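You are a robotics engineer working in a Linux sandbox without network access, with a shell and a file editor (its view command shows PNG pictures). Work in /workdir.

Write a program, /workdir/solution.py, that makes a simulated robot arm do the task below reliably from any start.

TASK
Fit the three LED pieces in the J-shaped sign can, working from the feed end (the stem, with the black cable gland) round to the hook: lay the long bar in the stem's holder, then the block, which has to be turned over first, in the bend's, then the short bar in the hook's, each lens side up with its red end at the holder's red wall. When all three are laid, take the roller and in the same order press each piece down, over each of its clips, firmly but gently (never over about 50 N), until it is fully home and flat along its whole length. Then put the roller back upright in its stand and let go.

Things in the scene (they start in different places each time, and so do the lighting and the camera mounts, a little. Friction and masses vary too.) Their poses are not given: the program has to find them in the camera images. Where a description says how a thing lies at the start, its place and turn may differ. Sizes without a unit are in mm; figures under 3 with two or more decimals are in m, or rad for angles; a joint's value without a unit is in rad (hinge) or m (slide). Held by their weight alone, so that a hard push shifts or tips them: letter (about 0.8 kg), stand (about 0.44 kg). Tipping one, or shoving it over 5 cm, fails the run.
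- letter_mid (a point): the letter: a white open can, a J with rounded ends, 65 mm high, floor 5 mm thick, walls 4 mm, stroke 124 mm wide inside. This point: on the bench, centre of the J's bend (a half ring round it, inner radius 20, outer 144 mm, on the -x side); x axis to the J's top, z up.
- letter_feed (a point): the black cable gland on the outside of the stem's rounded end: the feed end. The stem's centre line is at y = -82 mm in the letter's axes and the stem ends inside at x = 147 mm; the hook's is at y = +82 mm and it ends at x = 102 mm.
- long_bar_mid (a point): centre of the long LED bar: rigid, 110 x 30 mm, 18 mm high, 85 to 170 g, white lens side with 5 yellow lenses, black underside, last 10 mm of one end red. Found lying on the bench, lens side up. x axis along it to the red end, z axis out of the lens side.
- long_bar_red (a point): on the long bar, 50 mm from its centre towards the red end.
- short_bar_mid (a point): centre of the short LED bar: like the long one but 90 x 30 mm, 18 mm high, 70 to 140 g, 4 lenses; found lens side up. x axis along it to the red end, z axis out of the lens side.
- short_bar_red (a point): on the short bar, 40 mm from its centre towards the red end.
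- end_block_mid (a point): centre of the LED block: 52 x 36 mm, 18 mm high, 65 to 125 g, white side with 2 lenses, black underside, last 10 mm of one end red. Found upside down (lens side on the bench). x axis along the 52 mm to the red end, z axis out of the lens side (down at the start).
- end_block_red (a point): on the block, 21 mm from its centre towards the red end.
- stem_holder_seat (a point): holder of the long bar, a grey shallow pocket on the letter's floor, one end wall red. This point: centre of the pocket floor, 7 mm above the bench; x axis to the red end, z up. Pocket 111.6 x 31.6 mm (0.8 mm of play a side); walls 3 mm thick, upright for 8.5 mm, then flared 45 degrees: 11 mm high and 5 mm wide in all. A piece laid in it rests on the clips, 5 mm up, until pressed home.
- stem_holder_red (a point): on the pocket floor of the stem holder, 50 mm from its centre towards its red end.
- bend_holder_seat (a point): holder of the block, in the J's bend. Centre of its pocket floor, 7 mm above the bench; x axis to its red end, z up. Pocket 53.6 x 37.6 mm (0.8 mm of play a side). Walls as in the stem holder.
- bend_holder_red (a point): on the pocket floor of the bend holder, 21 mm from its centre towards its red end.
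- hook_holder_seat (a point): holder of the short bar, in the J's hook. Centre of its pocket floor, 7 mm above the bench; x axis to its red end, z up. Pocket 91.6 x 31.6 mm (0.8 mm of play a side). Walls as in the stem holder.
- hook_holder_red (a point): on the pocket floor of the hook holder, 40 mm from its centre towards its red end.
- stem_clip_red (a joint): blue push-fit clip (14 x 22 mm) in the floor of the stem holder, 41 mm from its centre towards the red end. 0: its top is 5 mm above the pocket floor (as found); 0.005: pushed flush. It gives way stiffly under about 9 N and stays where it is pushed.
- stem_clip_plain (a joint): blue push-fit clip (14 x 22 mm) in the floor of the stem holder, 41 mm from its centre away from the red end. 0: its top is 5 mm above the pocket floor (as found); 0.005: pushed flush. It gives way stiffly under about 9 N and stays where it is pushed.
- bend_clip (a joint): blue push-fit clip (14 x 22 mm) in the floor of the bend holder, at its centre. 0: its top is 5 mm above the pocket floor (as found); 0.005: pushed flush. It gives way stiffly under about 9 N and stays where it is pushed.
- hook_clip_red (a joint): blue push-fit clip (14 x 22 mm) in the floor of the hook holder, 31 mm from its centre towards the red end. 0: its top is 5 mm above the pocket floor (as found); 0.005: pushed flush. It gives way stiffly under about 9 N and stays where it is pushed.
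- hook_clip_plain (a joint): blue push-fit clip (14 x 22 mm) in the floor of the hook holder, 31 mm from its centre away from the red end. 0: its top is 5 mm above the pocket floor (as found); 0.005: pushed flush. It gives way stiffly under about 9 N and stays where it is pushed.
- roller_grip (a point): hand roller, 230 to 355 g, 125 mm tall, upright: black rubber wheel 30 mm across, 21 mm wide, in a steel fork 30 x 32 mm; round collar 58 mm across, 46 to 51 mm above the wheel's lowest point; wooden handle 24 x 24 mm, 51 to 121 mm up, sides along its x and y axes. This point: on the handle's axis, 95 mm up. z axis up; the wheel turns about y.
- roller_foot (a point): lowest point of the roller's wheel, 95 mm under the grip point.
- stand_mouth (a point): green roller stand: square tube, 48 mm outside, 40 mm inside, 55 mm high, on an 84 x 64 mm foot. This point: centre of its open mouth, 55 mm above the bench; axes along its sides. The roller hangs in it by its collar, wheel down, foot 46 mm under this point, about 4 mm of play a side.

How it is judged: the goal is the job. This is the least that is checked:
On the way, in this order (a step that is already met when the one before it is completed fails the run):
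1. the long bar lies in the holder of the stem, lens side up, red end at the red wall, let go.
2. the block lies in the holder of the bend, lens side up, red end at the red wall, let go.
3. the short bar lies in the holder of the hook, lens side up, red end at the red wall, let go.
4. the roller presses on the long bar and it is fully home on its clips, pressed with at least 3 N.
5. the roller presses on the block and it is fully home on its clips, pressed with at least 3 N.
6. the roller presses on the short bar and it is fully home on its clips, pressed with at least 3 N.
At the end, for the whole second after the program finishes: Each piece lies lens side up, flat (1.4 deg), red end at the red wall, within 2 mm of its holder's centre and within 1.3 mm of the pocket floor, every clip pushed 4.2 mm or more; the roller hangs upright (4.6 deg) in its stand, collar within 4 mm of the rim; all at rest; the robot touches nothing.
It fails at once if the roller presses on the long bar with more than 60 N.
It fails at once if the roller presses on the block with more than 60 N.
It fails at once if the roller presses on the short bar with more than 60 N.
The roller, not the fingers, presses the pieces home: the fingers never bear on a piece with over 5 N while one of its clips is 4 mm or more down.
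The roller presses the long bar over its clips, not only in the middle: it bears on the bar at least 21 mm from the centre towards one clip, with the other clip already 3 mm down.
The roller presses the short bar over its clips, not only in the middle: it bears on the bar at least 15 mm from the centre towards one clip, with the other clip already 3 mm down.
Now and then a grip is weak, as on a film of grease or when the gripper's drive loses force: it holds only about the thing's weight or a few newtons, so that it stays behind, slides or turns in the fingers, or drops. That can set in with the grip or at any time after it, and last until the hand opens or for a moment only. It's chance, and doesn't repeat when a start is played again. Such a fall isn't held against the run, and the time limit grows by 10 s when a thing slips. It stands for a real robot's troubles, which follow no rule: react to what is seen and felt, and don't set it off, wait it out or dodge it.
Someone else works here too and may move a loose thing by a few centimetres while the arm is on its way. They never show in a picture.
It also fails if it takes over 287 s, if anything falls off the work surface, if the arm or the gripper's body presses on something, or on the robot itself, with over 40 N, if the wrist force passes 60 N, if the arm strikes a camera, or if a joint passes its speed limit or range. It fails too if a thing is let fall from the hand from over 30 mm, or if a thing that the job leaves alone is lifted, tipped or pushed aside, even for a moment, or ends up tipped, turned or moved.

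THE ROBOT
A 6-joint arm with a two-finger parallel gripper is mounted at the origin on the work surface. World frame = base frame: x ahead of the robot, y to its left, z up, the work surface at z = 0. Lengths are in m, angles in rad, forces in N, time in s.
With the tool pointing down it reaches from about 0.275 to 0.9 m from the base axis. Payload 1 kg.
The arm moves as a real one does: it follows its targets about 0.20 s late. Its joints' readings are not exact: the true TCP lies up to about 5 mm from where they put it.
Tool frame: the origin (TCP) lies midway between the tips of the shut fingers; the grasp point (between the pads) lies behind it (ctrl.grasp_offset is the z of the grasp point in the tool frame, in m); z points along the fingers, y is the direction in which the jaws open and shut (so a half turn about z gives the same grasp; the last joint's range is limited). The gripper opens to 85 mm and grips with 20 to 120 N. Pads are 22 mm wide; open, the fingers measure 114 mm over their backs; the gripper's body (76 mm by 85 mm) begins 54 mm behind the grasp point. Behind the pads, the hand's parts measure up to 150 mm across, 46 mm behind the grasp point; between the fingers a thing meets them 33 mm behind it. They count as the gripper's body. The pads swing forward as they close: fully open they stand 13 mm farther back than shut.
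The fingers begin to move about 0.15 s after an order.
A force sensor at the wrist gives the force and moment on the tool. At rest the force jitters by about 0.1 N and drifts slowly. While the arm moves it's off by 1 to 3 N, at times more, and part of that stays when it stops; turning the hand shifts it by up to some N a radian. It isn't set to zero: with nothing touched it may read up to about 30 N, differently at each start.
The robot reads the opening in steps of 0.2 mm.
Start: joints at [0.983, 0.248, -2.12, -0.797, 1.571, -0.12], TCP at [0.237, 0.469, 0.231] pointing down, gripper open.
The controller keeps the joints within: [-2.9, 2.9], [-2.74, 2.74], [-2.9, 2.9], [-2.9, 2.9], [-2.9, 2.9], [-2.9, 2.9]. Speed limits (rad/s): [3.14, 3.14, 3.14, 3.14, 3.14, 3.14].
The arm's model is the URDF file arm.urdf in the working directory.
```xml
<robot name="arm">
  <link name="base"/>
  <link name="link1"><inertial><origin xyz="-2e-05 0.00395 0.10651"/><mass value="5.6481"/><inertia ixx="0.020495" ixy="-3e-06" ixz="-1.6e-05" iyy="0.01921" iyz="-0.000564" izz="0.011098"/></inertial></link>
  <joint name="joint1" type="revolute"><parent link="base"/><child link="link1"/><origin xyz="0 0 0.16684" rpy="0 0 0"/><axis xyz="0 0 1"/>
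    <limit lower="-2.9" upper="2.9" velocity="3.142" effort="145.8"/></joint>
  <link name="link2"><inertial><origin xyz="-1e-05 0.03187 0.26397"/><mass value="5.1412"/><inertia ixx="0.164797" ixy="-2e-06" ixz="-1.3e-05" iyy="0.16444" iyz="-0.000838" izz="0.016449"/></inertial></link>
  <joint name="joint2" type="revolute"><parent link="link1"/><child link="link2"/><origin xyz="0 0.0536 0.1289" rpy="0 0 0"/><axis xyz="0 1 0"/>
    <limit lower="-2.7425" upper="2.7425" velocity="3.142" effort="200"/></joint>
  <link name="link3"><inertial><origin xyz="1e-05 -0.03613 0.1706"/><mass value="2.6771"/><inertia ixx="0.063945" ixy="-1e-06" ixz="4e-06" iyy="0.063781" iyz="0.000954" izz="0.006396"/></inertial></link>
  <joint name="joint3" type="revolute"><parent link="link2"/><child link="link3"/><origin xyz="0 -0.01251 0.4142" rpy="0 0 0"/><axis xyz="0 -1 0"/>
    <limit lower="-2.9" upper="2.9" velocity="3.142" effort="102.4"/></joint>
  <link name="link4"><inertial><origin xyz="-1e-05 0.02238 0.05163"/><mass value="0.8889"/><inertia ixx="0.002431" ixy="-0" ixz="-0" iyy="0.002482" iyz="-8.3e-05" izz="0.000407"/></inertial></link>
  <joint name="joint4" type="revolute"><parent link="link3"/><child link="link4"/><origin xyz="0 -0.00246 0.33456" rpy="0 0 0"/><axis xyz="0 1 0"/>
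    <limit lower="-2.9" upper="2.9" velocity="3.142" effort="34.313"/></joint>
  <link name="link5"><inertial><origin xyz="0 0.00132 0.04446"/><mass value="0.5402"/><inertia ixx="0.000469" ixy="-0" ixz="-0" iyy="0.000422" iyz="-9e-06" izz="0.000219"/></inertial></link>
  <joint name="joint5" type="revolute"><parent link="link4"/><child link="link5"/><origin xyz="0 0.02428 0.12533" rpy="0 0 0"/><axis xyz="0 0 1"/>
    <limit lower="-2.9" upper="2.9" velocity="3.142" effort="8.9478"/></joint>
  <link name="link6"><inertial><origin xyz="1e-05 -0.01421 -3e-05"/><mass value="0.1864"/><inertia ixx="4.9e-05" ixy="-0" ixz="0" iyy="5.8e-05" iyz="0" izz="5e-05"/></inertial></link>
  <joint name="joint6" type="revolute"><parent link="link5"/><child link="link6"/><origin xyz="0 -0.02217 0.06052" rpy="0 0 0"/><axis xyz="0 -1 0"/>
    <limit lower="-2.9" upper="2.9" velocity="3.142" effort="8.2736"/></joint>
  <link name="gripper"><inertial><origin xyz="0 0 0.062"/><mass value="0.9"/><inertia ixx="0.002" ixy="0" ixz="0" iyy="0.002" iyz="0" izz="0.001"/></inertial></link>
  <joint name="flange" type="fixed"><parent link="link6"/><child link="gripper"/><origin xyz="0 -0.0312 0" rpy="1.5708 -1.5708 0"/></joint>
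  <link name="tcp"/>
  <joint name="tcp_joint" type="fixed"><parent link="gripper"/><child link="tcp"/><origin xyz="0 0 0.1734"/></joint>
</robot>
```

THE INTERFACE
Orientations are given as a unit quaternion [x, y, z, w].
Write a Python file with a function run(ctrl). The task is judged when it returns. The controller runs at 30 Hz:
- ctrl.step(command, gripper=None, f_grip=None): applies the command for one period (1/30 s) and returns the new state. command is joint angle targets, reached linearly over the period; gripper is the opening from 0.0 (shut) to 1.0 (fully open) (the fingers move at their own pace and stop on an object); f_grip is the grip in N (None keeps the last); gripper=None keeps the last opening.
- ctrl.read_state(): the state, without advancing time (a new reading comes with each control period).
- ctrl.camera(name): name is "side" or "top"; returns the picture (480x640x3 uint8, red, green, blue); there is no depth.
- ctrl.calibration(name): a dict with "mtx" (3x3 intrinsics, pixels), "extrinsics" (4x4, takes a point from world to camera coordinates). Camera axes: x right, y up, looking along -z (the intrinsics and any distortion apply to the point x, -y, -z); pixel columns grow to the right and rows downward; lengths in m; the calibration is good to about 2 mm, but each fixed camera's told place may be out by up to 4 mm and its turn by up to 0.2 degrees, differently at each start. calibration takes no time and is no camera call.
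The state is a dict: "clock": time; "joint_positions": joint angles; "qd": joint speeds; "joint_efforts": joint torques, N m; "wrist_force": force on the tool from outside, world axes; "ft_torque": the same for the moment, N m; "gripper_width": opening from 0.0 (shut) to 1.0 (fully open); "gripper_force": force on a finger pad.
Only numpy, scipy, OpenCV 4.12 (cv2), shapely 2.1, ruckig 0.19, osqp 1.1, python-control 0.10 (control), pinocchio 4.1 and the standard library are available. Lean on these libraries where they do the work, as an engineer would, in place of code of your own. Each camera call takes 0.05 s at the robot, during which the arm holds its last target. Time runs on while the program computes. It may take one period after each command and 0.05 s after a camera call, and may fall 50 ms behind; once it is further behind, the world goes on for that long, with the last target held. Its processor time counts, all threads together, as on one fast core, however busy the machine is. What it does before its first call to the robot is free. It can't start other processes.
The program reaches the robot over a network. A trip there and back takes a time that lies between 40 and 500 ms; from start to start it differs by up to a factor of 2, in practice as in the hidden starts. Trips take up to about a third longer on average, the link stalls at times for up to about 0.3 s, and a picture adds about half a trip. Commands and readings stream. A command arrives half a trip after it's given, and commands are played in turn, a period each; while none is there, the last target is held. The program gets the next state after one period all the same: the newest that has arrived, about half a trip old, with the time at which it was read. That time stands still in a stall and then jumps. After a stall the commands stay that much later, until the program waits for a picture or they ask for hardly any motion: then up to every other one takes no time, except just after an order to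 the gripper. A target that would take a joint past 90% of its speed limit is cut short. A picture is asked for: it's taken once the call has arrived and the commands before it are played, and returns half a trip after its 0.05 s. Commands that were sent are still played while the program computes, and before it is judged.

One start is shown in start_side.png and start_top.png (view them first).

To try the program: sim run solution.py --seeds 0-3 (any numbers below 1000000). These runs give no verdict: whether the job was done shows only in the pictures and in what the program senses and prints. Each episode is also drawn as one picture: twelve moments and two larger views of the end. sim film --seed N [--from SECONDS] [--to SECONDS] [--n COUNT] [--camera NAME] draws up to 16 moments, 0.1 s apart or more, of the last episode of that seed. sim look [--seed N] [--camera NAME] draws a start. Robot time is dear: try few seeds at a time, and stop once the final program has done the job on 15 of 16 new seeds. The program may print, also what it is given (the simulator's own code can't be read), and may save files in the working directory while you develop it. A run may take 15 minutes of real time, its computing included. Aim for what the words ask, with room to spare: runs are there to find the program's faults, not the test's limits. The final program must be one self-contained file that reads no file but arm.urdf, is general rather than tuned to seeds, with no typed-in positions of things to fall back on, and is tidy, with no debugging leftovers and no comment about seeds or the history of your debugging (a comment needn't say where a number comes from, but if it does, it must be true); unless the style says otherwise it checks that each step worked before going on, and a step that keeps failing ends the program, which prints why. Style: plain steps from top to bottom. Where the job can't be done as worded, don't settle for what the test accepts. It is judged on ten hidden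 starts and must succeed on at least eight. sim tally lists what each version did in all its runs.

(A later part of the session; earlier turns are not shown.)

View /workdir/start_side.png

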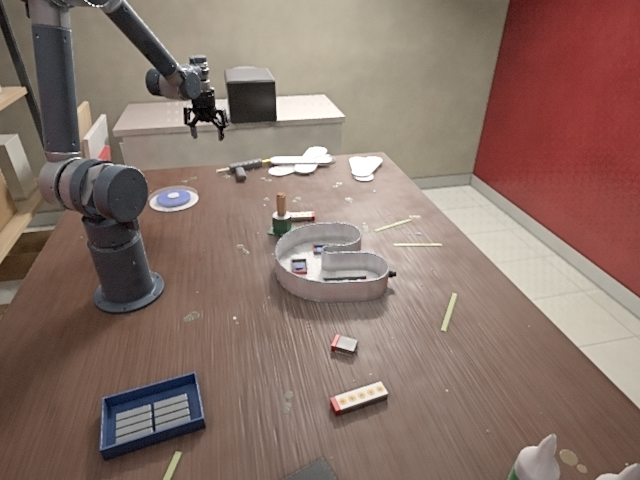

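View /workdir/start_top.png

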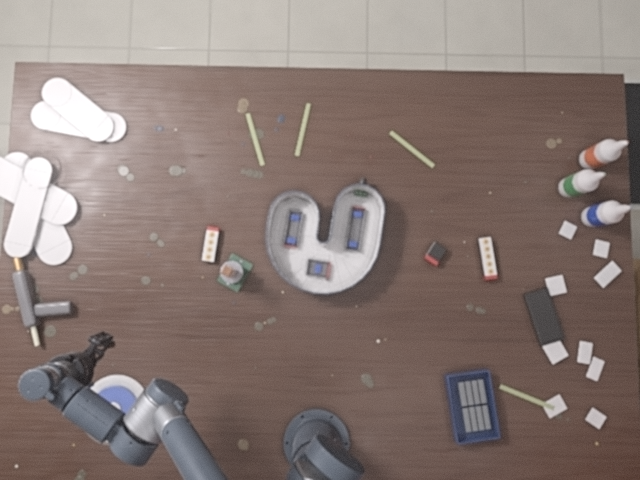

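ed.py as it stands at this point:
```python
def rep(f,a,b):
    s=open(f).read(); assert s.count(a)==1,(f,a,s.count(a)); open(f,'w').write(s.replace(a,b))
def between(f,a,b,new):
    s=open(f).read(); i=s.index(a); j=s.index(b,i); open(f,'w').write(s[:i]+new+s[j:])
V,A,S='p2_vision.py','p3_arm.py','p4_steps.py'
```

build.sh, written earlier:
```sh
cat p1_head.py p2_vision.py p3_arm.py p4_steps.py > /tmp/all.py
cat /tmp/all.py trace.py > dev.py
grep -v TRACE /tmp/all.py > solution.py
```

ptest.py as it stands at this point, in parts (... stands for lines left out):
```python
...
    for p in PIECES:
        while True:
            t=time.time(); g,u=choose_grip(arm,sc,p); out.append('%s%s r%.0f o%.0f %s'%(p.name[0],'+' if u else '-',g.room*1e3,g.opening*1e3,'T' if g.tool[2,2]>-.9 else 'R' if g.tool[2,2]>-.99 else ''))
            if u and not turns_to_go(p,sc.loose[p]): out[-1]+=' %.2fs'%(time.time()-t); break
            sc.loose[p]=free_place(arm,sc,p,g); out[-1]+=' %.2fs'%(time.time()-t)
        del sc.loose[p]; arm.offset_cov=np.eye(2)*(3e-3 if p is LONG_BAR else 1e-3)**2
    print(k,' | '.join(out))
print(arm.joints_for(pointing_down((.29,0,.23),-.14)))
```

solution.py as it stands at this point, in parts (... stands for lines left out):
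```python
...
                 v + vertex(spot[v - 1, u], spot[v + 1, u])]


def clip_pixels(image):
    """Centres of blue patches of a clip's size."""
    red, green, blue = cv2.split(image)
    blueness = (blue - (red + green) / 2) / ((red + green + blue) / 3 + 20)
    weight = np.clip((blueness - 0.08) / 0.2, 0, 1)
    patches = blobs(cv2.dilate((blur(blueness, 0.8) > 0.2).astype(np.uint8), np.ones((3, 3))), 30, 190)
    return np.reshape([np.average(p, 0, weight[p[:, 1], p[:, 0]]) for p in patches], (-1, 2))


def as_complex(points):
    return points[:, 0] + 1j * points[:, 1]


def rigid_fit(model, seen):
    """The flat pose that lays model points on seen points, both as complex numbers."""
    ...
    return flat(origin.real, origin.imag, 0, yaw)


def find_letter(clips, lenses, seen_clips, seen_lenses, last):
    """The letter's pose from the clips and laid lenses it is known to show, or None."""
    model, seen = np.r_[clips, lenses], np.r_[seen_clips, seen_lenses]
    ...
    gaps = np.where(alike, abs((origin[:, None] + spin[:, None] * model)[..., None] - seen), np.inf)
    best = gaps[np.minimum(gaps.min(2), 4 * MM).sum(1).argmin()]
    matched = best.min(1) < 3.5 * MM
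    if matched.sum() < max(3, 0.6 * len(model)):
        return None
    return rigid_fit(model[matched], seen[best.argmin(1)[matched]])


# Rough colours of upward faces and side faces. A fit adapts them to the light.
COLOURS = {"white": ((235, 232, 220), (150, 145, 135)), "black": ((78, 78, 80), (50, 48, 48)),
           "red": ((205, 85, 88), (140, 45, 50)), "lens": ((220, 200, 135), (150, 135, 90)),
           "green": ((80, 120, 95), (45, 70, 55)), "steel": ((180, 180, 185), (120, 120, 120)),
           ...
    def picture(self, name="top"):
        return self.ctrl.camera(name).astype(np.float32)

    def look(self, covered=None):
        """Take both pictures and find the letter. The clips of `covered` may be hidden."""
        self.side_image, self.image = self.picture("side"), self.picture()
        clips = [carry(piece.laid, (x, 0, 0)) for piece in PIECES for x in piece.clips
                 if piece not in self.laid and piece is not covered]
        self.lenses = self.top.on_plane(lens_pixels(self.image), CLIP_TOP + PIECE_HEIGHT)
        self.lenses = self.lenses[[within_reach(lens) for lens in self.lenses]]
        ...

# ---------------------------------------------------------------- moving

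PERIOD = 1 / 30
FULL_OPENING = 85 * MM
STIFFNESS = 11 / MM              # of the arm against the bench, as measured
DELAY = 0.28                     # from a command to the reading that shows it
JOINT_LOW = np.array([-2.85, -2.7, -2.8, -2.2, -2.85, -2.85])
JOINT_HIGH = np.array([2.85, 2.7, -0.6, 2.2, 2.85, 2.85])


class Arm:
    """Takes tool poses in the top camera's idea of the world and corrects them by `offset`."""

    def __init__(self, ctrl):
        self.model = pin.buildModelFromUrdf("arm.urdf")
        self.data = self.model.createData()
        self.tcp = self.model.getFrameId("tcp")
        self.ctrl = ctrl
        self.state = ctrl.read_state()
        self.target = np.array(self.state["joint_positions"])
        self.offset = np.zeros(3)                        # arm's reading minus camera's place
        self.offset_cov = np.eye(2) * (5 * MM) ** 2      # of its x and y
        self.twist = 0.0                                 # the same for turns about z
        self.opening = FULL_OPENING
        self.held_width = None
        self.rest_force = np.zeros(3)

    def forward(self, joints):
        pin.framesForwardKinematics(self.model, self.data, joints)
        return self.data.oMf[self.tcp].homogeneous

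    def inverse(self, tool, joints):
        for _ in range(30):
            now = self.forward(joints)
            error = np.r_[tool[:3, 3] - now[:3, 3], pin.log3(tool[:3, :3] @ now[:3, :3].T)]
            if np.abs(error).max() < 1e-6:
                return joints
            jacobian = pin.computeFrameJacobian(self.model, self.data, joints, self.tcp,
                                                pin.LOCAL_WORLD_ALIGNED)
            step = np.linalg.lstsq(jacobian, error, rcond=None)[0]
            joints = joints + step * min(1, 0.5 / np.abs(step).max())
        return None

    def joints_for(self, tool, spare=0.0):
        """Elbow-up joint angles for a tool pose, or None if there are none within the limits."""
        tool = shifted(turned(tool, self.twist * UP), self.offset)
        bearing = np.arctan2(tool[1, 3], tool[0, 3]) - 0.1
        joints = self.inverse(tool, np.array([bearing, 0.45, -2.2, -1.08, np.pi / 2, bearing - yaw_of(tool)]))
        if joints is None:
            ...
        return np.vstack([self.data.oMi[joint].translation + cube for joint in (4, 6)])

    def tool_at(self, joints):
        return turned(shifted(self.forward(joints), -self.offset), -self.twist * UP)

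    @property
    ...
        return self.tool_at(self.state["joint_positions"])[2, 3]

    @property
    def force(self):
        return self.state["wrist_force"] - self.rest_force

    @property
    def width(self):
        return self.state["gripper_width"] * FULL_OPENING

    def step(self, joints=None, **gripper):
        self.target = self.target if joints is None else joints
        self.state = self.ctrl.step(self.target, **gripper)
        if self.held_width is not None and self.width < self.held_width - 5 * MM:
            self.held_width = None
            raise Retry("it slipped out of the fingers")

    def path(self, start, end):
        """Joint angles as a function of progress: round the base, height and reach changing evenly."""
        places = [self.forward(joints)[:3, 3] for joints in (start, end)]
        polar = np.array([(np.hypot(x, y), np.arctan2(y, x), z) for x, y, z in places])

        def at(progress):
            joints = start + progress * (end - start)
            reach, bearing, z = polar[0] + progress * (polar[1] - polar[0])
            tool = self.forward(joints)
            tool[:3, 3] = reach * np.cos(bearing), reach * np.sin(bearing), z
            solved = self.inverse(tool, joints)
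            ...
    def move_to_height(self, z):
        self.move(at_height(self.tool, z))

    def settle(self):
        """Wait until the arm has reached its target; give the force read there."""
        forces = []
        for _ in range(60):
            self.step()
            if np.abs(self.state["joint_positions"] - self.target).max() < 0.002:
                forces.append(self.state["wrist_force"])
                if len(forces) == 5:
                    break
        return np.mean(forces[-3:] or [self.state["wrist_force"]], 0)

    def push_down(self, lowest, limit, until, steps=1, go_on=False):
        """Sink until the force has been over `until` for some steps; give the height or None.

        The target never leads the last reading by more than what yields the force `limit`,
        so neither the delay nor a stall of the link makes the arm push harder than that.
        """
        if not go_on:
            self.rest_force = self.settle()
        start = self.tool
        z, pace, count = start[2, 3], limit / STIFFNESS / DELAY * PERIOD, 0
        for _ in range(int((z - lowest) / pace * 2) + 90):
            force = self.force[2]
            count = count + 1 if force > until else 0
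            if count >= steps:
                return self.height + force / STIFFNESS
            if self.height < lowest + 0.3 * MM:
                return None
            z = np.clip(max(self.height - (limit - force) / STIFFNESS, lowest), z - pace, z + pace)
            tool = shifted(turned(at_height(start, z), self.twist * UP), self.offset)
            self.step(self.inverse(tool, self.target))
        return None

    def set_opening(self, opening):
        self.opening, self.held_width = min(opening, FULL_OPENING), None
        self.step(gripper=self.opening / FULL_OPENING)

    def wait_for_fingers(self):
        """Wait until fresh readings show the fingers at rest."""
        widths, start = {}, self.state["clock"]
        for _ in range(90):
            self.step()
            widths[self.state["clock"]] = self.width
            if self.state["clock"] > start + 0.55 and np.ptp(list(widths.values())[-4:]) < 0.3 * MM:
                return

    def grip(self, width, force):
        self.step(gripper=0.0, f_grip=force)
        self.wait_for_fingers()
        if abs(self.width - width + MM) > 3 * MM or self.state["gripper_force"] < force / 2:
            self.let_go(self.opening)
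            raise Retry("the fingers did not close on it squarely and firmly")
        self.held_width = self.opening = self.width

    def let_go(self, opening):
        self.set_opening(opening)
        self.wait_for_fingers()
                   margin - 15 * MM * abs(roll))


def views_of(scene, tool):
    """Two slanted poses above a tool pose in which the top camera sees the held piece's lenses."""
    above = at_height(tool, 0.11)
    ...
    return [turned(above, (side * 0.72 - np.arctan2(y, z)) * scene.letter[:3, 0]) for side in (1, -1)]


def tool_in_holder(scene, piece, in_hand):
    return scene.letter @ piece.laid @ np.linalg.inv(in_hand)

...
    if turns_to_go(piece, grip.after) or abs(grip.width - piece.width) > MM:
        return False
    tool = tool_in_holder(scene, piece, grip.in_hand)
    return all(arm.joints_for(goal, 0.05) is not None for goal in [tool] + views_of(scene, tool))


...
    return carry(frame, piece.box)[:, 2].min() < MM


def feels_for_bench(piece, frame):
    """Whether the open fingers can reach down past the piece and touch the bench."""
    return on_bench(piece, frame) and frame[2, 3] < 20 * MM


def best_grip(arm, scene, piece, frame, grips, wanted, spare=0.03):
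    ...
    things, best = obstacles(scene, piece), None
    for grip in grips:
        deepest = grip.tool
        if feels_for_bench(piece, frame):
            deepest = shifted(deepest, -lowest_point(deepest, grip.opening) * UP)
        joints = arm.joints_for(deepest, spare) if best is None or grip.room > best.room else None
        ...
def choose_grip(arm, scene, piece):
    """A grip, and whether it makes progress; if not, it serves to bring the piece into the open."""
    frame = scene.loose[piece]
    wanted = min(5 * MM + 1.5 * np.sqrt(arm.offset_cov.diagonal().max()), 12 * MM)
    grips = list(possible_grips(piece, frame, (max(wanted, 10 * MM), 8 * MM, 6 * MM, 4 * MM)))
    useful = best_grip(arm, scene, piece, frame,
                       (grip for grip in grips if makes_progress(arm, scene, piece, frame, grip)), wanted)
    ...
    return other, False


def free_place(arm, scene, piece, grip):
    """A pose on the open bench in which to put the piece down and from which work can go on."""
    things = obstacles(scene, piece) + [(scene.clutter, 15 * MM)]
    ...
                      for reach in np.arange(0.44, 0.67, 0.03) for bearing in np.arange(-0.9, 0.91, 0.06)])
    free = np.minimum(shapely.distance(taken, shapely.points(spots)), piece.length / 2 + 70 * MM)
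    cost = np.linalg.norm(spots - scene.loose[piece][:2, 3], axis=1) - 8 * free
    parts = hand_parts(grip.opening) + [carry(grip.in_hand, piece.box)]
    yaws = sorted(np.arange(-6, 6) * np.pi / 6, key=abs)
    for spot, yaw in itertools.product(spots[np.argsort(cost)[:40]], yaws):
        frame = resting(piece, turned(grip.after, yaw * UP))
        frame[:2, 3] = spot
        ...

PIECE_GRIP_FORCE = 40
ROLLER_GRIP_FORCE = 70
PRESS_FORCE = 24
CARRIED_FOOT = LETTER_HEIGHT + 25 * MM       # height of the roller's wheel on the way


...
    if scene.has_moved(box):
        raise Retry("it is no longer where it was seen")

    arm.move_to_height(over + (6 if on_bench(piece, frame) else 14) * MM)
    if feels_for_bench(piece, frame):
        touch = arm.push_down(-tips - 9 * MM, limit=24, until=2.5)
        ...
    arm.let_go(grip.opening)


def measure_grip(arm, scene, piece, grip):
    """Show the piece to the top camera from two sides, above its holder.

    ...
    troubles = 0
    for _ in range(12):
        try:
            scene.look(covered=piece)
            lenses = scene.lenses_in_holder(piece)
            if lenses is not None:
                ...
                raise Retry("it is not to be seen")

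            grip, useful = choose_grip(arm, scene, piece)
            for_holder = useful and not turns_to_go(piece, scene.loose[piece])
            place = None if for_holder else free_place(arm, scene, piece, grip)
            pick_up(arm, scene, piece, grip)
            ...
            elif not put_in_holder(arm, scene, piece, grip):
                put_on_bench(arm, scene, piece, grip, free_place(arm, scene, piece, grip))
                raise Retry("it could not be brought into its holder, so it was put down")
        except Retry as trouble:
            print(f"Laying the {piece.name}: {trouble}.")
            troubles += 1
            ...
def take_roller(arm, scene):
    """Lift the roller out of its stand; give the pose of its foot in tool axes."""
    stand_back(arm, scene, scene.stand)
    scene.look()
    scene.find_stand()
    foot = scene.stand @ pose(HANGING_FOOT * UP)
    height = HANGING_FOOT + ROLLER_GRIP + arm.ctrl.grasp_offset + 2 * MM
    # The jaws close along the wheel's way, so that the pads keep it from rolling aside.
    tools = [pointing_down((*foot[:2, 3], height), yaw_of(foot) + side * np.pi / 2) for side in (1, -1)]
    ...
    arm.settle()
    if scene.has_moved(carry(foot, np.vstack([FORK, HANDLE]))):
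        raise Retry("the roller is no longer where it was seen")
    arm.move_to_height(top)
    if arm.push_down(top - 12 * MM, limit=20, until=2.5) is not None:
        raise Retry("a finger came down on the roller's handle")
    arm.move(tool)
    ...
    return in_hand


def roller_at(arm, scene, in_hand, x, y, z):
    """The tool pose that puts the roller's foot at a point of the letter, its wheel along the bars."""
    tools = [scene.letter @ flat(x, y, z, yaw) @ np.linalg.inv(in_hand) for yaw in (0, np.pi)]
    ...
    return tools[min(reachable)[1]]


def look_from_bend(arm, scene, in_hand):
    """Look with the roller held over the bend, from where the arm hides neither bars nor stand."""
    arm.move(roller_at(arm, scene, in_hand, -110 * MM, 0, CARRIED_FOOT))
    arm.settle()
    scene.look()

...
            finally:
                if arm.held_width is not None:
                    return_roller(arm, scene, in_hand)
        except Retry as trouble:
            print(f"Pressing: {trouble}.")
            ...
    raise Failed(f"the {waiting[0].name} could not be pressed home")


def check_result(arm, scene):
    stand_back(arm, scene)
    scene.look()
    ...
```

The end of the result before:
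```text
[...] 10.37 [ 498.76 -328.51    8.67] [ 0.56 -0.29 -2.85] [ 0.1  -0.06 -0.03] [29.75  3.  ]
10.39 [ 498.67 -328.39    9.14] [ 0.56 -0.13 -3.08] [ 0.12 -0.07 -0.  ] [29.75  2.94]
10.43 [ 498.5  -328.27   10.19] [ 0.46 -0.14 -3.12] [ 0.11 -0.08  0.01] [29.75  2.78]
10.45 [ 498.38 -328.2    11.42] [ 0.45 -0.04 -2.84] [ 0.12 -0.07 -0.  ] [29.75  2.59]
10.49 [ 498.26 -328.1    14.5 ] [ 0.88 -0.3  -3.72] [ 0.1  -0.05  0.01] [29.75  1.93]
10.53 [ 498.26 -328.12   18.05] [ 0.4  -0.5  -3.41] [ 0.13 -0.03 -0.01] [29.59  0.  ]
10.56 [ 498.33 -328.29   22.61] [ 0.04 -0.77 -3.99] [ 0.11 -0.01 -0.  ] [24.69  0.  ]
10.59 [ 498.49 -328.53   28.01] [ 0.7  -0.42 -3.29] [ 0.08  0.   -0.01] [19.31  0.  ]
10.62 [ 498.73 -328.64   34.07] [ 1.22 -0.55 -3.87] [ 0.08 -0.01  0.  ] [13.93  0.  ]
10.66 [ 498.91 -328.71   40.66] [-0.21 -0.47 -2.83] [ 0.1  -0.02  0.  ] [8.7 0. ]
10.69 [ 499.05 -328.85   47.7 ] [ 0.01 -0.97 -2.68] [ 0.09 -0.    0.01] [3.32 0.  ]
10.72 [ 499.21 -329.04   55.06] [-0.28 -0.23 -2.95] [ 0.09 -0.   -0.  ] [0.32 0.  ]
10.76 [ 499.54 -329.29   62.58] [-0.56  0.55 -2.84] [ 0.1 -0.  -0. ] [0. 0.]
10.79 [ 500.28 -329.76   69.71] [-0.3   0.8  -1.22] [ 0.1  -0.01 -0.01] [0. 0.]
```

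```bash
cd /workdir; cat > /tmp/c.py <<'E'
import sys,pickle
sys.path.insert(0,'/workdir')
from dev import *
np.set_printoptions(precision=2,suppress=True,linewidth=200)
model=as_complex(np.array([carry(p.laid,(x,0,0)) for p in PIECES for x in p.clips]))
def var(kind,lo,hi,dil):
    def f(image):
        r,g,b=cv2.split(image); n=(b-(r+g)/2)/((r+g+b)/3+20)
        F={'n':n,'bg':(b-g)/((r+g+b)/3+20),'br':(b-r)/((r+g+b)/3+20)*.8,'u':(b-(r+g)/2)/170,'min':np.minimum(b-g,b-r)/((r+g+b)/3+20),'umin':np.minimum(b-g,b-r)/170}[kind]
        out=[]
        for p in blobs(cv2.dilate((blur(n,0.8)>0.2).astype(np.uint8),np.ones((dil,dil))),30,290):
            v=F[p[:,1],p[:,0]]; m=np.percentile(v,92); out.append(np.average(p,0,np.clip((v/m-lo)/(hi-lo),0,1)+1e-9))
        return np.array(out)
    return f
vs={'cur':clip_pixels}
for k in ('n','bg','u','min','umin'):
    for lo,hi in ((.2,.7),(.4,.9),(.5,1.2)): vs[f'{k}{lo}-{hi}']=var(k,lo,hi,3)
D=[pickle.load(open(f'data/s{k}.pkl','rb')) for k in range(16)]
for n,f in vs.items():
    R=[]
    for d in D:
        cam=Camera(d['top_cal']); s=as_complex(cam.on_plane(f(d['top'].astype('f4')),CLIP_TOP)); T=find_letter(model,model[:0],s,s[:0],None)
        l=(s-complex(*T[:2,3]))*np.exp(-1j*yaw_of(T)); R.append((l[abs(model[:,None]-l).argmin(1)]-model)*1e3)
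    R=np.array(R); print(n.ljust(12),'rms %.2f'%np.sqrt(np.mean(abs(R-R.mean(0))**2)),R.mean(0))
E
python /tmp/c.py
```

```text
cur          rms 0.43 [ 0.09+0.26j -0.5 +0.09j  0.07-0.46j -0.17+0.03j  0.51+0.09j]
n0.2-0.7     rms 0.43 [ 0.09+0.26j -0.5 +0.09j  0.07-0.47j -0.16+0.04j  0.5 +0.09j]
n0.4-0.9     rms 0.47 [ 0.19+0.21j -0.55+0.11j  0.08-0.43j -0.28+0.05j  0.56+0.06j]
n0.5-1.2     rms 0.47 [ 0.22+0.18j -0.55+0.11j  0.09-0.4j  -0.28+0.07j  0.52+0.04j]
bg0.2-0.7    rms 0.44 [ 0.44+0.09j -0.67+0.12j  0.06-0.33j -0.5 +0.11j  0.66+0.02j]
bg0.4-0.9    rms 0.51 [ 0.65+0.01j -0.77+0.14j  0.07-0.23j -0.73+0.12j  0.78-0.04j]
bg0.5-1.2    rms 0.53 [ 0.65-0.01j -0.77+0.14j  0.08-0.22j -0.71+0.13j  0.75-0.05j]
u0.2-0.7     rms 0.26 [-0.23+0.22j -0.08+0.05j  0.06-0.32j  0.2 +0.01j  0.05+0.05j]
u0.4-0.9     rms 0.23 [-0.14+0.15j -0.07+0.04j  0.06-0.22j  0.09+0.02j  0.06+0.01j]
u0.5-1.2     rms 0.23 [-0.07+0.13j -0.11+0.04j  0.05-0.2j   0.03+0.03j  0.1 -0.j  ]
min0.2-0.7   rms 0.44 [ 0.05+0.29j -0.49+0.1j   0.06-0.51j -0.11+0.02j  0.5 +0.1j ]
min0.4-0.9   rms 0.48 [ 0.3 +0.16j -0.61+0.13j  0.07-0.4j  -0.39+0.07j  0.63+0.04j]
min0.5-1.2   rms 0.49 [ 0.4 +0.09j -0.65+0.14j  0.08-0.34j -0.46+0.1j   0.62+0.02j]
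umin0.2-0.7  rms 0.28 [-0.21+0.21j -0.1 +0.06j  0.05-0.33j  0.18+0.01j  0.08+0.04j]
umin0.4-0.9  rms 0.23 [-0.  +0.08j -0.13+0.06j  0.06-0.16j -0.05+0.05j  0.13-0.03j]
umin0.5-1.2  rms 0.23 [ 0.09+0.05j -0.19+0.05j  0.05-0.12j -0.14+0.05j  0.19-0.03j]
```

```bash
cd /workdir; python - <<'E'
from ed import *
between(V,"def clip_pixels","def as_complex",'''def clip_pixels(image):
    """Centres of blue patches of a clip's size."""
    red, green, blue = cv2.split(image)
    blueness = blue - (red + green) / 2
    is_blue = blur(blueness / (image.mean(2) + 20), 0.8) > 0.2
    centres = []
    for patch in blobs(cv2.dilate(is_blue.astype(np.uint8), np.ones((3, 3))), 30, 190):
        values = blueness[patch[:, 1], patch[:, 0]]
        centres.append(np.average(patch, 0, np.clip(values / np.percentile(values, 92) - 0.4, 0, 0.5)))
    return np.reshape(centres, (-1, 2))


''')
rep(V,"def find_letter(clips, lenses, seen_clips, seen_lenses, last):","def find_letter(clips, lenses, seen_clips, seen_lenses, last):")
rep(V,'''    if matched.sum() < max(3, 0.6 * len(model)):
        return None
    return rigid_fit(model[matched], seen[best.argmin(1)[matched]])
''','''    if matched.sum() < max(3, 0.6 * len(model)):
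        return None
    model, seen = model[matched], seen[best.argmin(1)[matched]]
    if last is not None and abs(complex(*last[:2, 3]) + np.exp(1j * yaw_of(last)) * model - seen).mean() < 0.6 * MM:
        return last
    return rigid_fit(model, seen)
''')
rep(V,'''    def look(self, covered=None):
        """Take both pictures and find the letter. The clips of `covered` may be hidden."""''','''    def look(self):
        """Take both pictures and find the letter."""''')
rep(V,'''for x in piece.clips
                 if piece not in self.laid and piece is not covered]''','''if piece not in self.laid for x in piece.clips]''')
rep(S,"scene.look(covered=piece)","scene.look()")

between(A,"PERIOD = 1 / 30","    def forward",'''PERIOD = 1 / 30
FULL_OPENING = 85 * MM
FULL_GRIP = 120
STIFFNESS = 10 / MM              # of the arm against the bench, as measured; less at long reach
DELAY = 0.28                     # from a command to the reading that shows it
SENSOR_BACK = 0.21               # from the TCP to the point about which the wrist moment is read
JOINT_LOW = np.array([-2.85, -2.7, -2.8, -2.2, -2.85, -2.85])
JOINT_HIGH = np.array([2.85, 2.7, -0.6, 2.2, 2.85, 2.85])


class Slipping(Retry):
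    """The grip has gone weak."""


def corrected(tool, error):
    """A tool pose as the arm reads it, given as the camera sees it.

    `error` holds a shift (x, y, z), a turn about the base and a turn about the tool's axis.
    """
    return pose(error[:3], error[3] * UP) @ tool @ pose(turn=error[4] * UP)


def uncorrected(tool, error):
    return np.linalg.inv(pose(error[:3], error[3] * UP)) @ tool @ pose(turn=-error[4] * UP)


class Arm:
    """Takes tool poses in the top camera's idea of the world and corrects them by `error`."""

    def __init__(self, ctrl):
        self.model = pin.buildModelFromUrdf("arm.urdf")
        self.data = self.model.createData()
        self.tcp = self.model.getFrameId("tcp")
        self.ctrl = ctrl
        self.state = ctrl.read_state()
        self.target = np.array(self.state["joint_positions"])
        self.error = np.zeros(5)
        self.error_cov = np.diag([5 * MM, 5 * MM, 0.004, 0.003]) ** 2    # of all but the height
        self.opening = FULL_OPENING
        self.held_width = self.held_force = None
        self.wary = False            # whether a weak grip interrupts the motion
        self.rest_wrench = np.zeros(6)

''')
rep(A,"        tool = shifted(turned(tool, self.twist * UP), self.offset)\n        bearing","        tool = corrected(tool, self.error)\n        bearing")
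rep(A,"turned(shifted(self.forward(joints), -self.offset), -self.twist * UP)","uncorrected(self.forward(joints), self.error)")
rep(A,'''    def force(self):
        return self.state["wrist_force"] - self.rest_force
''','''    def wrench(self):
        """Force and moment at the wrist, over what was read when the arm last settled."""
        return np.r_[self.state["wrist_force"], self.state["ft_torque"]] - self.rest_wrench

    @property
    def grip_is_weak(self):
        return self.state["gripper_force"] < self.held_force / 2
''')
between(A,"    def step(self","    def path",'''    def step(self, joints=None, **gripper):
        self.target = self.target if joints is None else joints
        if self.held_width is not None and self.grip_is_weak:
            gripper = {"f_grip": FULL_GRIP}
        self.state = self.ctrl.step(self.target, **gripper)
        TRACE_STEP(self)
        if self.held_width is None:
            return
        if self.width < self.held_width - 5 * MM:
            self.held_width = None
            raise Retry("it slipped out of the fingers")
        if self.wary and self.grip_is_weak:
            self.wary = False
            raise Slipping("the grip went weak")

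''')
between(A,"    def settle","    def set_opening",'''    def settle(self):
        """Wait until the arm has reached its target, and zero the wrist sensor there."""
        readings = []
        for _ in range(60):
            self.step()
            if np.abs(self.state["joint_positions"] - self.target).max() < 0.002:
                readings.append(self.wrench)
                if len(readings) == 5:
                    break
        self.rest_wrench += np.mean(readings[-3:] or [self.wrench], 0)

    def push_down(self, lowest, force, touch=None, yielding=False):
        """Sink until at rest under `force`, or until `touch` is felt; give the height there.

        Gives None if the tool gets down to `lowest`. The target leads the last reading only
        by what makes that force, so no delay or stall of the link makes the arm push harder.
        A yielding arm also drifts with any sideways force, so that slopes can guide it.
        """
        tool, lead, heights = self.tool, force / STIFFNESS, {}
        pace = lead / DELAY * PERIOD
        for _ in range(int((tool[2, 3] - lowest) / pace * 2) + 150):
            felt, height = self.wrench[:3], self.height
            heights[self.state["clock"]] = height
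            at_rest = len(heights) > 9 and np.ptp(list(heights.values())[-9:]) < 0.08 * MM and felt[2] > 2
            if yielding and np.linalg.norm(felt[:2]) > 0.15 * force:
                at_rest = False
            if felt[2] > (touch or np.inf) or (at_rest and felt[2] > 0.8 * force):
                TRACE("  contact z %.2f" % (height * 1e3), np.round(self.wrench, 2), "lead %.1f" % (lead * 1e3))
                return height
            if height < lowest:
                return None
            if at_rest:
                lead, heights = min(lead * min(force / felt[2], 2), 3 * force / STIFFNESS), {}
            if yielding and felt[2] > 1.5:
                tool[:2, 3] += np.clip(felt[:2], -5, 5) * 0.5 * MM * PERIOD
            tool[2, 3] += np.clip(height - lead - tool[2, 3], -pace, pace)
            self.step(self.inverse(corrected(tool, self.error), self.target))
        return self.height

    def contact_point(self, depth):
        """Where (x, y in tool axes) the wrist feels a contact that lies this far beyond the TCP."""
        force, moment = self.wrench.reshape(2, 3) @ self.tool[:3, :3]
        lever = SENSOR_BACK + depth
        return np.array([lever * force[0] - moment[1], lever * force[1] + moment[0]]) / min(force[2], -1)

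    def relax(self):
        """Take the present pose as the target, so that the arm stops pushing."""
        self.step(np.array(self.state["joint_positions"]))

''')
rep(A,"        self.held_width = self.opening = self.width\n","        self.held_width = self.opening = self.width\n        self.held_force = force\n")
between(A,"def views_of","def tool_in_holder","")
rep(A,"    return all(arm.joints_for(goal, 0.05) is not None for goal in [tool] + views_of(scene, tool))","    return arm.joints_for(tool, 0.1) is not None")
rep(A,'''def feels_for_bench(piece, frame):
    """Whether the open fingers can reach down past the piece and touch the bench."""
    return on_bench(piece, frame) and frame[2, 3] < 20 * MM
''','''def feels_for_bench(piece, frame, grip):
    """Whether the open fingers first reach down past the piece and touch the bench."""
    return on_bench(piece, frame) and frame[2, 3] < 10 * MM and grip.tool[2, 2] < -0.99
''')
rep(A,"if feels_for_bench(piece, frame):","if feels_for_bench(piece, frame, grip):")
rep(A,"min(5 * MM + 1.5 * np.sqrt(arm.offset_cov.diagonal().max()), 12 * MM)","12 * MM if piece is LONG_BAR else 9 * MM")
rep(A,"(max(wanted, 10 * MM), 8 * MM,","(wanted + MM, 8 * MM,")
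between(A,"def free_place","    parts = hand_parts(grip.opening) + [carry",'''def open_spots(scene, piece):
    """Places (x, y) on the bench with room for a piece, those near where it was seen first."""
    outlines = [outline for outline, _ in obstacles(scene, piece)]
    taken = shapely.union_all(outlines + [scene.clutter, placed(scene.letter, LETTER_OUTSIDE)])
    spots = np.array([(reach * np.cos(bearing), reach * np.sin(bearing))
                      for reach in np.arange(0.44, 0.67, 0.03) for bearing in np.arange(-0.9, 0.91, 0.06)])
    free = np.minimum(shapely.distance(taken, shapely.points(spots)), piece.length / 2 + 70 * MM)
    cost = np.linalg.norm(spots - scene.loose[piece][:2, 3], axis=1) - 8 * free
    return spots[np.argsort(cost)[:40]]


def viewing_poses(arm, scene, piece, grip):
    """Two slanted poses, low over the open bench, in which the top camera sees the held lenses."""
    tool, things = tool_in_holder(scene, piece, grip.in_hand), obstacles(scene, piece)
    parts = hand_parts(grip.width) + [carry(grip.in_hand, piece.box)]
    spots = open_spots(scene, piece)
    for few, height in ((10, 0.06), (20, 0.085), (40, 0.11), (40, 0.18)):
        for spot, spin in itertools.product(spots[:few], (0, 0.5, -0.5)):
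            above = turned(tool, spin * UP)
            above[:3, 3] = *spot, height
            axes = turned(scene.letter, spin * UP)[:3, :3]
            _, y, z = (scene.top.centre - above[:3, 3]) @ axes
            views = [turned(above, (side * 0.7 - np.arctan2(y, z)) * axes[:, 0]) for side in (1, 0, -1)]
            joints = [arm.joints_for(view, 0.05) for view in views]
            if all(angles is not None and abs(angles[5] - joints[0][5]) < 2
                   and clearance(arm, angles, parts, things, 10 * MM) > 20 * MM for angles in joints):
                return views[0], views[2]
    raise Failed(f"there is no room to show the {piece.name} to the camera")


def free_place(arm, scene, piece, grip):
    """A pose on the open bench in which to put the piece down and from which work can go on."""
    things = obstacles(scene, piece) + [(scene.clutter, 15 * MM)]
''')
rep(A,"spots[np.argsort(cost)[:40]], yaws","open_spots(scene, piece), yaws")

between(S,"    arm.move_to_height(over + (6 if","def measure_grip",'''    arm.move_to_height(over + (5 if on_bench(piece, frame) else 14) * MM)
    arm.settle()
    if feels_for_bench(piece, frame, grip):
        touch = arm.push_down(-tips - 9 * MM, 26, touch=2.5)
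        if touch is None or touch + tips > 9 * MM:
            raise Retry("the fingers did not come down on the bench beside it")
        arm.error[2] += touch + tips
        TRACE("  dz %.2f at" % (arm.error[2] * 1e3), np.round(frame[:2, 3], 3))
    elif arm.push_down(grip.tool[2, 3] + 3 * MM, 26, touch=2.5) is not None:
        raise Retry("the fingers came down on something")
    arm.move(grip.tool)
    arm.grip(grip.width, PIECE_GRIP_FORCE)


def put_on_bench(arm, scene, piece, grip, place):
    tool = place @ np.linalg.inv(grip.in_hand)
    travel(arm, scene, shifted(tool, 16 * MM * UP), carry(grip.in_hand, piece.box), but=piece)
    scene.loose[piece] = place
    arm.settle()
    arm.push_down(tool[2, 3] - 12 * MM, 20, touch=2.5)
    TRACE("  put down, expected %.1f" % (tool[2, 3] * 1e3))
    arm.relax()
    arm.let_go(grip.opening)


''')
between(S,"def measure_grip","def lay(",'''def locate_in_hand(arm, camera, piece, grip, readings, images):
    """Fit the arm's error and the piece's pose in the hand to two pictures of the held piece.

    Updates the arm's error and gives that pose, or None if the piece is not recognised.
    """
    def error(x):
        """x: changes of the arm's error (4); the piece's slide (2) and turn on the pads."""
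        return arm.error + np.insert(x[:4], 2, 0)

    def in_hand(x):
        picked_at = uncorrected(corrected(grip.tool, arm.error), error(x))
        missed_by = (grip.tool[:3, 3] - picked_at[:3, 3]) @ grip.tool[:3, 0]
        return pose((missed_by + x[4], 0, x[5]), (0, x[6], 0)) @ grip.in_hand

    def points(x, reading, marks):
        return carry(uncorrected(reading, error(x)) @ in_hand(x), marks)

    # Search coarsely: the lenses must fall on lens-like spots and the red end on red.
    marks = piece.lenses, [(piece.length / 2 - RED_LENGTH / 2, 0, PIECE_HEIGHT / 2)]
    maps = [(np.clip(lensness(image) / 8, 0, 1), np.clip(blur(redness(image), 1.2) / 70, 0, 1))
            for image in images]
    shifts = np.array(list(itertools.product(*[np.arange(-21, 21.1, 1.5) * MM] * 2, [0.0])))
    trials = []
    for sink, turn in itertools.product(np.arange(-8, 9, 4) * MM, np.arange(-3, 4) * 0.08):
        x = np.array([0, 0, 0, 0, 0, sink, turn])
        score = sum(sample(feature, camera.project(points(x, reading, mark) + shifts[:, None])).sum(1)
                    for reading, features in zip(readings, maps) for feature, mark in zip(features, marks))
        trials.append((score.max() - abs(sink) / (20 * MM) - abs(turn), x, shifts[score.argmax()]))
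    _, x, shift = max(trials, key=lambda trial: trial[0])

    # Then fit the lenses that each view shows whole. On a bar the fingers cut into some.
    whole = (np.abs(carry(grip.in_hand, piece.lenses)[:, 0]) > 20 * MM) | (piece is BLOCK)
    matches = []
    for reading, image in zip(readings, images):
        seen = lens_pixels(image)
        gaps = np.linalg.norm(camera.project(points(x, reading, piece.lenses) + shift)[:, None] - seen, axis=2)
        shown = whole & (gaps.min(1) < 1.8)
        matches.append((reading, piece.lenses[shown], seen[gaps.argmin(1)[shown]]))
    counts = [len(lenses) for _, lenses, _ in matches]
    TRACE("  show", counts, np.round(x * 1e3), np.round(shift * 1e3, 1))
    if min(counts) < 1 or sum(counts) < min(piece.lens_count - 1, 3):
        return None
    trust = np.linalg.cholesky(np.linalg.inv(arm.error_cov + np.diag([MM, MM, 0, 0]) ** 2)).T
    spread = np.array([2 * MM, 3 * MM, 0.02 if piece is BLOCK else 0.05])
    pixel_noise = 0.3

    def misfit(x):
        pixels = [camera.project(points(x, reading, lenses)) - seen for reading, lenses, seen in matches]
        return np.r_[np.vstack(pixels).ravel() / pixel_noise, trust @ x[:4], x[4:] / spread]

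    fit = least_squares(misfit, x, x_scale=[MM, MM, 0.002, 0.002, MM, MM, 0.01])
    TRACE("  fit", np.round(fit.x * 1e3, 1), "res", np.round(fit.fun[:-7] * 0.3, 2))
    if np.abs(fit.fun[:-7]).max() > 4:
        return None
    if abs(fit.x[5]) < 3.5 * MM:     # touch gave the depth in the fingers better than this
        fit.x[5] = 0
    result = in_hand(fit.x)
    arm.error, arm.error_cov = error(fit.x), np.linalg.inv(fit.jac.T @ fit.jac)[:4, :4]
    TRACE("  error", np.round(arm.error * 1e3, 1), "sd", np.round(np.sqrt(arm.error_cov.diagonal()) * 1e3, 1))
    return result


def feel_way_in(arm, goal, start, half, depth, slack, force):
    """Lower what is held to a tool pose, stepping away from wherever it catches on the mouth.

    `half` is its half length and width and `depth` how far beyond the TCP it would catch.
    """
    tool = shifted(goal, start * UP)
    for _ in range(6):
        arm.move(tool)
        arm.settle()
        height = arm.push_down(goal[2, 3] - 8 * MM, force, touch=3)
        if height is None:
            return False
        if height > goal[2, 3] + slack:
            height = arm.push_down(goal[2, 3] + slack - 0.7 * MM, force, yielding=True) or arm.height
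        caught = (arm.contact_point(depth) - (np.linalg.inv(goal) @ goal[:, 3])[:2]) / half
        TRACE("  feel %.2f" % ((height - goal[2, 3]) * 1e3), "at", np.round((np.linalg.inv(goal) @ arm.tool_at(arm.state["joint_positions"]))[:2, 3] * 1e3, 1), "caught", np.round(caught, 2))
        arm.relax()
        if height < goal[2, 3] + slack:
            return True
        away = -np.sign(caught) * (np.abs(caught) > 0.75 * np.abs(caught).max())
        arm.move_to_height(height + 3 * MM)
        tool = at_height(goal, height + 3 * MM)
        tool[:2, 3] = arm.tool[:2, 3] + goal[:2, :2] @ away * 2.2 * MM
    return False


def put_in_holder(arm, scene, piece, grip, views):
    """Lay the held piece on its clips and let go; False if it is still in the hand."""
    readings, images = [], []
    for view in sorted(views, key=lambda view: -abs(arm.joints_for(view)[0])):
        if readings:
            arm.move(view)
        else:
            travel(arm, scene, view, carry(grip.in_hand, piece.box), but=piece)
        arm.settle()
        readings.append(arm.forward(arm.state["joint_positions"]))
        images.append(scene.picture())
    TRACE_SAVE("show", dict(tools=[uncorrected(r, arm.error) for r in readings], readings=readings, images=images, in_hand=grip.in_hand, piece=piece.name, tool=grip.tool, cov=arm.error_cov, error=arm.error))
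    in_hand = locate_in_hand(arm, scene.top, piece, grip, readings, images)
    if in_hand is None:
        return False
    grip.in_hand = in_hand
    tool = tool_in_holder(scene, piece, in_hand)
    if (lowest_point(tool, grip.width) < HOLDER_TOP + 0.5 * MM or tool[2, 2] > -np.cos(0.25)
            or arm.grip_is_weak or arm.joints_for(tool) is None):
        return False

    travel(arm, scene, at_height(tool, 0.10), carry(in_hand, piece.box), but=piece)
    if scene.has_moved(scene.letter_box()):
        return False
    if not feel_way_in(arm, tool, 10 * MM, piece.half[:2], 9 * MM, 2 * MM, 11):
        arm.move_to_height(0.11)
        return False
    arm.let_go(grip.width + 12 * MM)
    scene.loose[piece] = scene.letter @ piece.laid
    return True


''')
rep(S,"(arm.contact_point(depth) - (np.linalg.inv(goal) @ goal[:, 3])[:2]) / half","(arm.contact_point(in_hand_centre[2] + half[2]) - in_hand_centre[:2]) / half[:2]")
rep(S,"def feel_way_in(arm, goal, start, half, depth, slack, force):","def feel_way_in(arm, goal, start, centre, half, slack, force):")
s=open(S).read().replace("in_hand_centre","centre").replace("`half` is its half length and width and `depth` how far beyond the TCP it would catch.","The part that goes in is a box with this `centre` and `half` size, in tool axes.").replace("piece.half[:2], 9 * MM, 2 * MM, 11)","in_hand[:3, 3], piece.half, 2 * MM, 11)"); open(S,'w').write(s)
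between(S,"            for_holder = useful","        except Retry as trouble:",'''            if useful and not turns_to_go(piece, scene.loose[piece]):
                views = viewing_poses(arm, scene, piece, grip)
                pick_up(arm, scene, piece, grip)
                if not put_in_holder(arm, scene, piece, grip, views):
                    put_on_bench(arm, scene, piece, grip, free_place(arm, scene, piece, grip))
                    raise Retry("it could not be brought into its holder, so it was put down")
            else:
                place = free_place(arm, scene, piece, grip)
                pick_up(arm, scene, piece, grip)
                put_on_bench(arm, scene, piece, grip, place)
''')
between(S,"    arm.move_to_height(top)\n","def roller_at",'''    arm.move_to_height(top + 3 * MM)
    arm.settle()
    if arm.push_down(top - 8 * MM, 24, touch=2.5) is not None:
        raise Retry("a finger came down on the roller's handle")
    arm.move(tool)
    arm.grip(HANDLE_WIDTH, ROLLER_GRIP_FORCE)
    return np.linalg.inv(tool) @ foot


''')
between(S,"def look_from_bend","def check_result",'''def look_from_bend(arm, scene, in_hand, lift):
    """Look with the roller held over the bend, from where the arm hides neither bars nor stand."""
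    arm.move_to_height(CARRIED_FOOT + lift + in_hand[2, 3])
    arm.move(roller_at(arm, scene, in_hand, -100 * MM, 0, CARRIED_FOOT + lift))
    scene.look()


def press(arm, tool, reach):
    """Press down firmly at a tool pose; give how far above it the roller came to rest."""
    arm.settle()
    height = arm.push_down(tool[2, 3] - reach, PRESS_FORCE)
    TRACE("  press", None if height is None else round((height - tool[2, 3]) * 1e3, 2), np.round((arm.tool_at(arm.state["joint_positions"]) - tool)[:2, 3] * 1e3, 1))
    if height is None or arm.wrench[2] < 0.7 * PRESS_FORCE:
        raise Retry("the roller gave way in the fingers")
    return height - tool[2, 3]


def press_home(arm, scene, in_hand, waiting, lift):
    """Press the waiting pieces home in turn, and strike each off the list once it is.

    `lift` is how far the roller may have slid down in the fingers.
    """
    look_from_bend(arm, scene, in_hand, lift)

    # A press on the letter's bare floor is the gauge for the heights of the pieces.
    floor = roller_at(arm, scene, in_hand, -68 * MM, -75 * MM, FLOOR_TOP)
    arm.move(at_height(floor, arm.tool[2, 3]))
    arm.move(shifted(floor, (25 * MM + lift) * UP))
    gauge = press(arm, floor, 12 * MM)
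    if not -3 * MM < gauge < 10 * MM:
        raise Retry("the roller has slid in the fingers")
    clear = floor[2, 3] + gauge + CLIP_TOP + PIECE_HEIGHT - FLOOR_TOP + 6 * MM
    arm.move_to_height(clear)

    for piece in PIECES:
        if piece not in waiting:
            if piece is BLOCK:       # the way to the hook leads round the bend
                arm.move(at_height(roller_at(arm, scene, in_hand, *piece.seat[:2], 0), clear))
            continue
        heights = {}
        # A bar tips while its first clip goes down, so that clip gets a second press.
        for clip in piece.clips + piece.clips[:-1]:
            x, y, _ = carry(piece.laid, (clip, 0, 0))
            home = roller_at(arm, scene, in_hand, x - ROLL_OUT, y, POCKET_FLOOR + PIECE_HEIGHT + gauge)
            arm.move(at_height(home, clear))
            heights[clip] = press(arm, home, 6 * MM)
            if heights[clip] < -2.5 * MM:
                raise Retry("the roller has slid in the fingers")
            arm.move_to_height(clear)
        if max(heights.values()) > 1.3 * MM:
            raise Retry(f"the {piece.name} did not go fully home")
        waiting.remove(piece)
        print(f"The {piece.name} is pressed home.")


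def return_roller(arm, scene, in_hand, lift):
    seen = scene.stand
    look_from_bend(arm, scene, in_hand, lift)
    scene.find_stand(with_roller=False)
    if np.linalg.norm(scene.stand[:3, 3] - seen[:3, 3]) < 3 * MM:
        scene.stand = seen
    elif scene.stand[:3, 0] @ seen[:3, 0] < 0:
        scene.stand = turned(scene.stand, np.pi * UP)
    tool = scene.stand @ pose(HANGING_FOOT * UP) @ np.linalg.inv(in_hand)
    arm.move(at_height(tool, arm.tool[2, 3]))
    if scene.has_moved(carry(scene.stand, np.vstack([STAND_FOOT, STAND_TUBE]))):
        raise Retry("the stand is no longer where it was seen")

    arm.wary = False                 # from here on a sliding roller only sinks into its stand
    fork = in_hand[:3, 3] - 23 * MM * UP, np.array([16, 15, 15]) * MM
    if not feel_way_in(arm, tool, 58 * MM + lift, *fork, 15 * MM + lift / 2, 22):
        raise Retry("the roller does not go into its stand")
    arm.let_go(HANDLE_WIDTH + 30 * MM)
    arm.move_to_height(HANGING_FOOT + ROLLER_HEIGHT + 20 * MM)


def renew_roller_grip(arm):
    """Stand the roller on what is under it, open the hand a little and grip it afresh.

    With the handle's top against the palm, its depth in the fingers is known again.
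    """
    arm.relax()
    arm.move_to_height(arm.tool[2, 3] + MM)
    arm.settle()
    arm.push_down(60 * MM, 20, touch=5)
    arm.relax()
    for play in (5 * MM, 8 * MM, 12 * MM):
        arm.let_go(HANDLE_WIDTH + play)
        arm.settle()
        if arm.push_down(60 * MM, 14, touch=3) is None:
            break
        arm.move_to_height(arm.height + PALM_GAP)
        try:
            return arm.grip(HANDLE_WIDTH, ROLLER_GRIP_FORCE)
        except Retry:
            continue
    raise Failed("the roller could not be gripped afresh")


def use_roller(arm, scene, in_hand, waiting):
    """Press the waiting pieces home and hang the roller up, renewing the grip after any trouble."""
    lift = 0.0
    for attempt in range(6):
        try:
            arm.wary = True
            if waiting and attempt < 4:
                press_home(arm, scene, in_hand, waiting, lift)
            return return_roller(arm, scene, in_hand, lift)
        except Retry as trouble:
            arm.wary = False
            if arm.held_width is None:
                raise
            print(f"Pressing: {trouble}.")
            arm.settle()
            in_the_air = arm.height - in_hand[2, 3] > 45 * MM
            if in_the_air and not arm.grip_is_weak:
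                lift = 30 * MM if isinstance(trouble, Slipping) else lift
            else:
                renew_roller_grip(arm)
                lift = 0.0
    raise Failed("the roller could not be put back in its stand")


def press_all(arm, scene):
    waiting = list(PIECES)
    for _ in range(4):
        try:
            use_roller(arm, scene, take_roller(arm, scene), waiting)
            if waiting:
                break
            return
        except Retry as trouble:
            print(f"Pressing: {trouble}.")
    raise Failed(f"the {waiting[0].name} could not be pressed home" if waiting else "the roller was lost")


''')
rep(S,"PRESS_FORCE = 24\n","""PRESS_FORCE = 22
ROLL_OUT = 2.5 * MM              # under load the arm gives way so that the wheel rolls outward
PALM_GAP = 5 * MM                # between the top of the roller's handle and the palm
""")
rep(S,"arm.ctrl.grasp_offset + 2 * MM","arm.ctrl.grasp_offset + PALM_GAP - 3 * MM")
s=open('ptest.py').read().replace("arm.offset_cov=np.eye(2)*(3e-3 if p is LONG_BAR else 1e-3)**2","pass").replace("out[-1]+=' %.2fs'%(time.time()-t); break","v=viewing_poses(arm,sc,p,g); out[-1]+=' V%.0f d%.0f %.2fs'%(v[0][2,3]*1e3,np.linalg.norm(v[0][:2,3]-sc.loose[p][:2,3])*1e3,time.time()-t); break"); open('ptest.py','w').write(s)
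E
sh build.sh; OMP_NUM_THREADS=1 OPENBLAS_NUM_THREADS=1 python ptest.py
```

```text
0 l+ r13 o56  V60 d142 0.07s | b+ r10 o72 T 0.07s | b+ r10 o72 T 0.07s | b+ r10 o56  V60 d0 0.07s | s+ r10 o50  V60 d14 0.04s
1 l+ r13 o56  V110 d103 0.23s | b+ r10 o72 T 0.07s | b+ r10 o72 T 0.07s | b+ r10 o56  V85 d39 0.12s | s+ r10 o50  V60 d23 0.04s
2 l+ r13 o56  V60 d86 0.04s | b+ r10 o72 T 0.10s | b+ r10 o72 T 0.07s | b+ r10 o56  V60 d0 0.06s | s+ r10 o50  V60 d23 0.04s
3 l+ r13 o56  V60 d18 0.04s | b- r10 o72  0.07s | b+ r10 o72 T 0.07s | b+ r10 o72 T 0.07s | b+ r10 o56  V60 d0 0.07s | s+ r10 o50  V60 d26 0.04s
4 l+ r13 o56  V60 d17 0.04s | b- r10 o72  0.09s | b+ r10 o72 T 0.10s | b+ r10 o72 T 0.07s | b+ r10 o56  V60 d0 0.06s | s+ r10 o50  V60 d14 0.04s
5 l+ r13 o56  V60 d9 0.04s | b+ r10 o72 T 0.12s | b+ r10 o72 T 0.08s | b+ r10 o56  V60 d0 0.08s | s+ r10 o50  V60 d42 0.04s
6 l+ r13 o56  V60 d25 0.05s | b+ r10 o72 T 0.15s | b+ r10 o72 T 0.07s | b+ r10 o56  V60 d0 0.06s | s+ r10 o50  V60 d26 0.04s
7 l+ r13 o56  V60 d35 0.06s | b+ r10 o72 T 0.07s | b+ r10 o72 T 0.07s | b+ r10 o56  V60 d0 0.07s | s+ r10 o50  V60 d12 0.04s
8 l+ r13 o56  V110 d191 0.19s | b+ r10 o72 T 0.07s | b+ r10 o72 T 0.07s | b+ r10 o56  V60 d0 0.06s | s+ r10 o50  V60 d15 0.04s
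9 l- r13 o56  0.09s | l+ r13 o56  V60 d0 0.04s | b+ r10 o72 T 0.06s | b+ r10 o72 T 0.07s | b+ r10 o56  V60 d0 0.06s | s+ r10 o50  V60 d33 0.04s
10 l+ r13 o56  V60 d13 0.04s | b+ r10 o72 T 0.06s | b+ r10 o72 T 0.06s | b+ r10 o56  V60 d0 0.06s | s+ r10 o50  V60 d43 0.06s
11 l+ r13 o56  V60 d83 0.05s | b+ r10 o72 T 0.09s | b+ r10 o72 T 0.06s | b+ r10 o56  V60 d0 0.06s | s+ r10 o50  V60 d42 0.04s
12 l+ r13 o56  V60 d79 0.05s | b+ r10 o72 T 0.13s | b+ r10 o72 T 0.07s | b+ r10 o56  V60 d0 0.07s | s+ r10 o50  V60 d15 0.04s
13 l+ r12 o56  V60 d302 0.06s | b+ r10 o72 T 0.06s | b+ r10 o72 T 0.07s | b+ r10 o56  V60 d0 0.06s | s+ r10 o50  V60 d20 0.04s
14 l+ r13 o56  V85 d91 0.09s | b+ r10 o72 T 0.07s | b+ r10 o72 T 0.07s | b+ r10 o56  V60 d0 0.06s | s- r10 o50  0.08s | s+ r10 o50  V60 d0 0.04s
15 l- r13 o56  0.08s | l+ r13 o56  V60 d30 0.05s | b+ r10 o72 T 0.06s | b+ r10 o72 T 0.07s | b+ r10 o56  V60 d71 0.07s | s+ r10 o50  V60 d159 0.05s
[-0.21866834 -0.37178979 -2.67968476 -0.73709893  1.57079266 -0.07867201]
```

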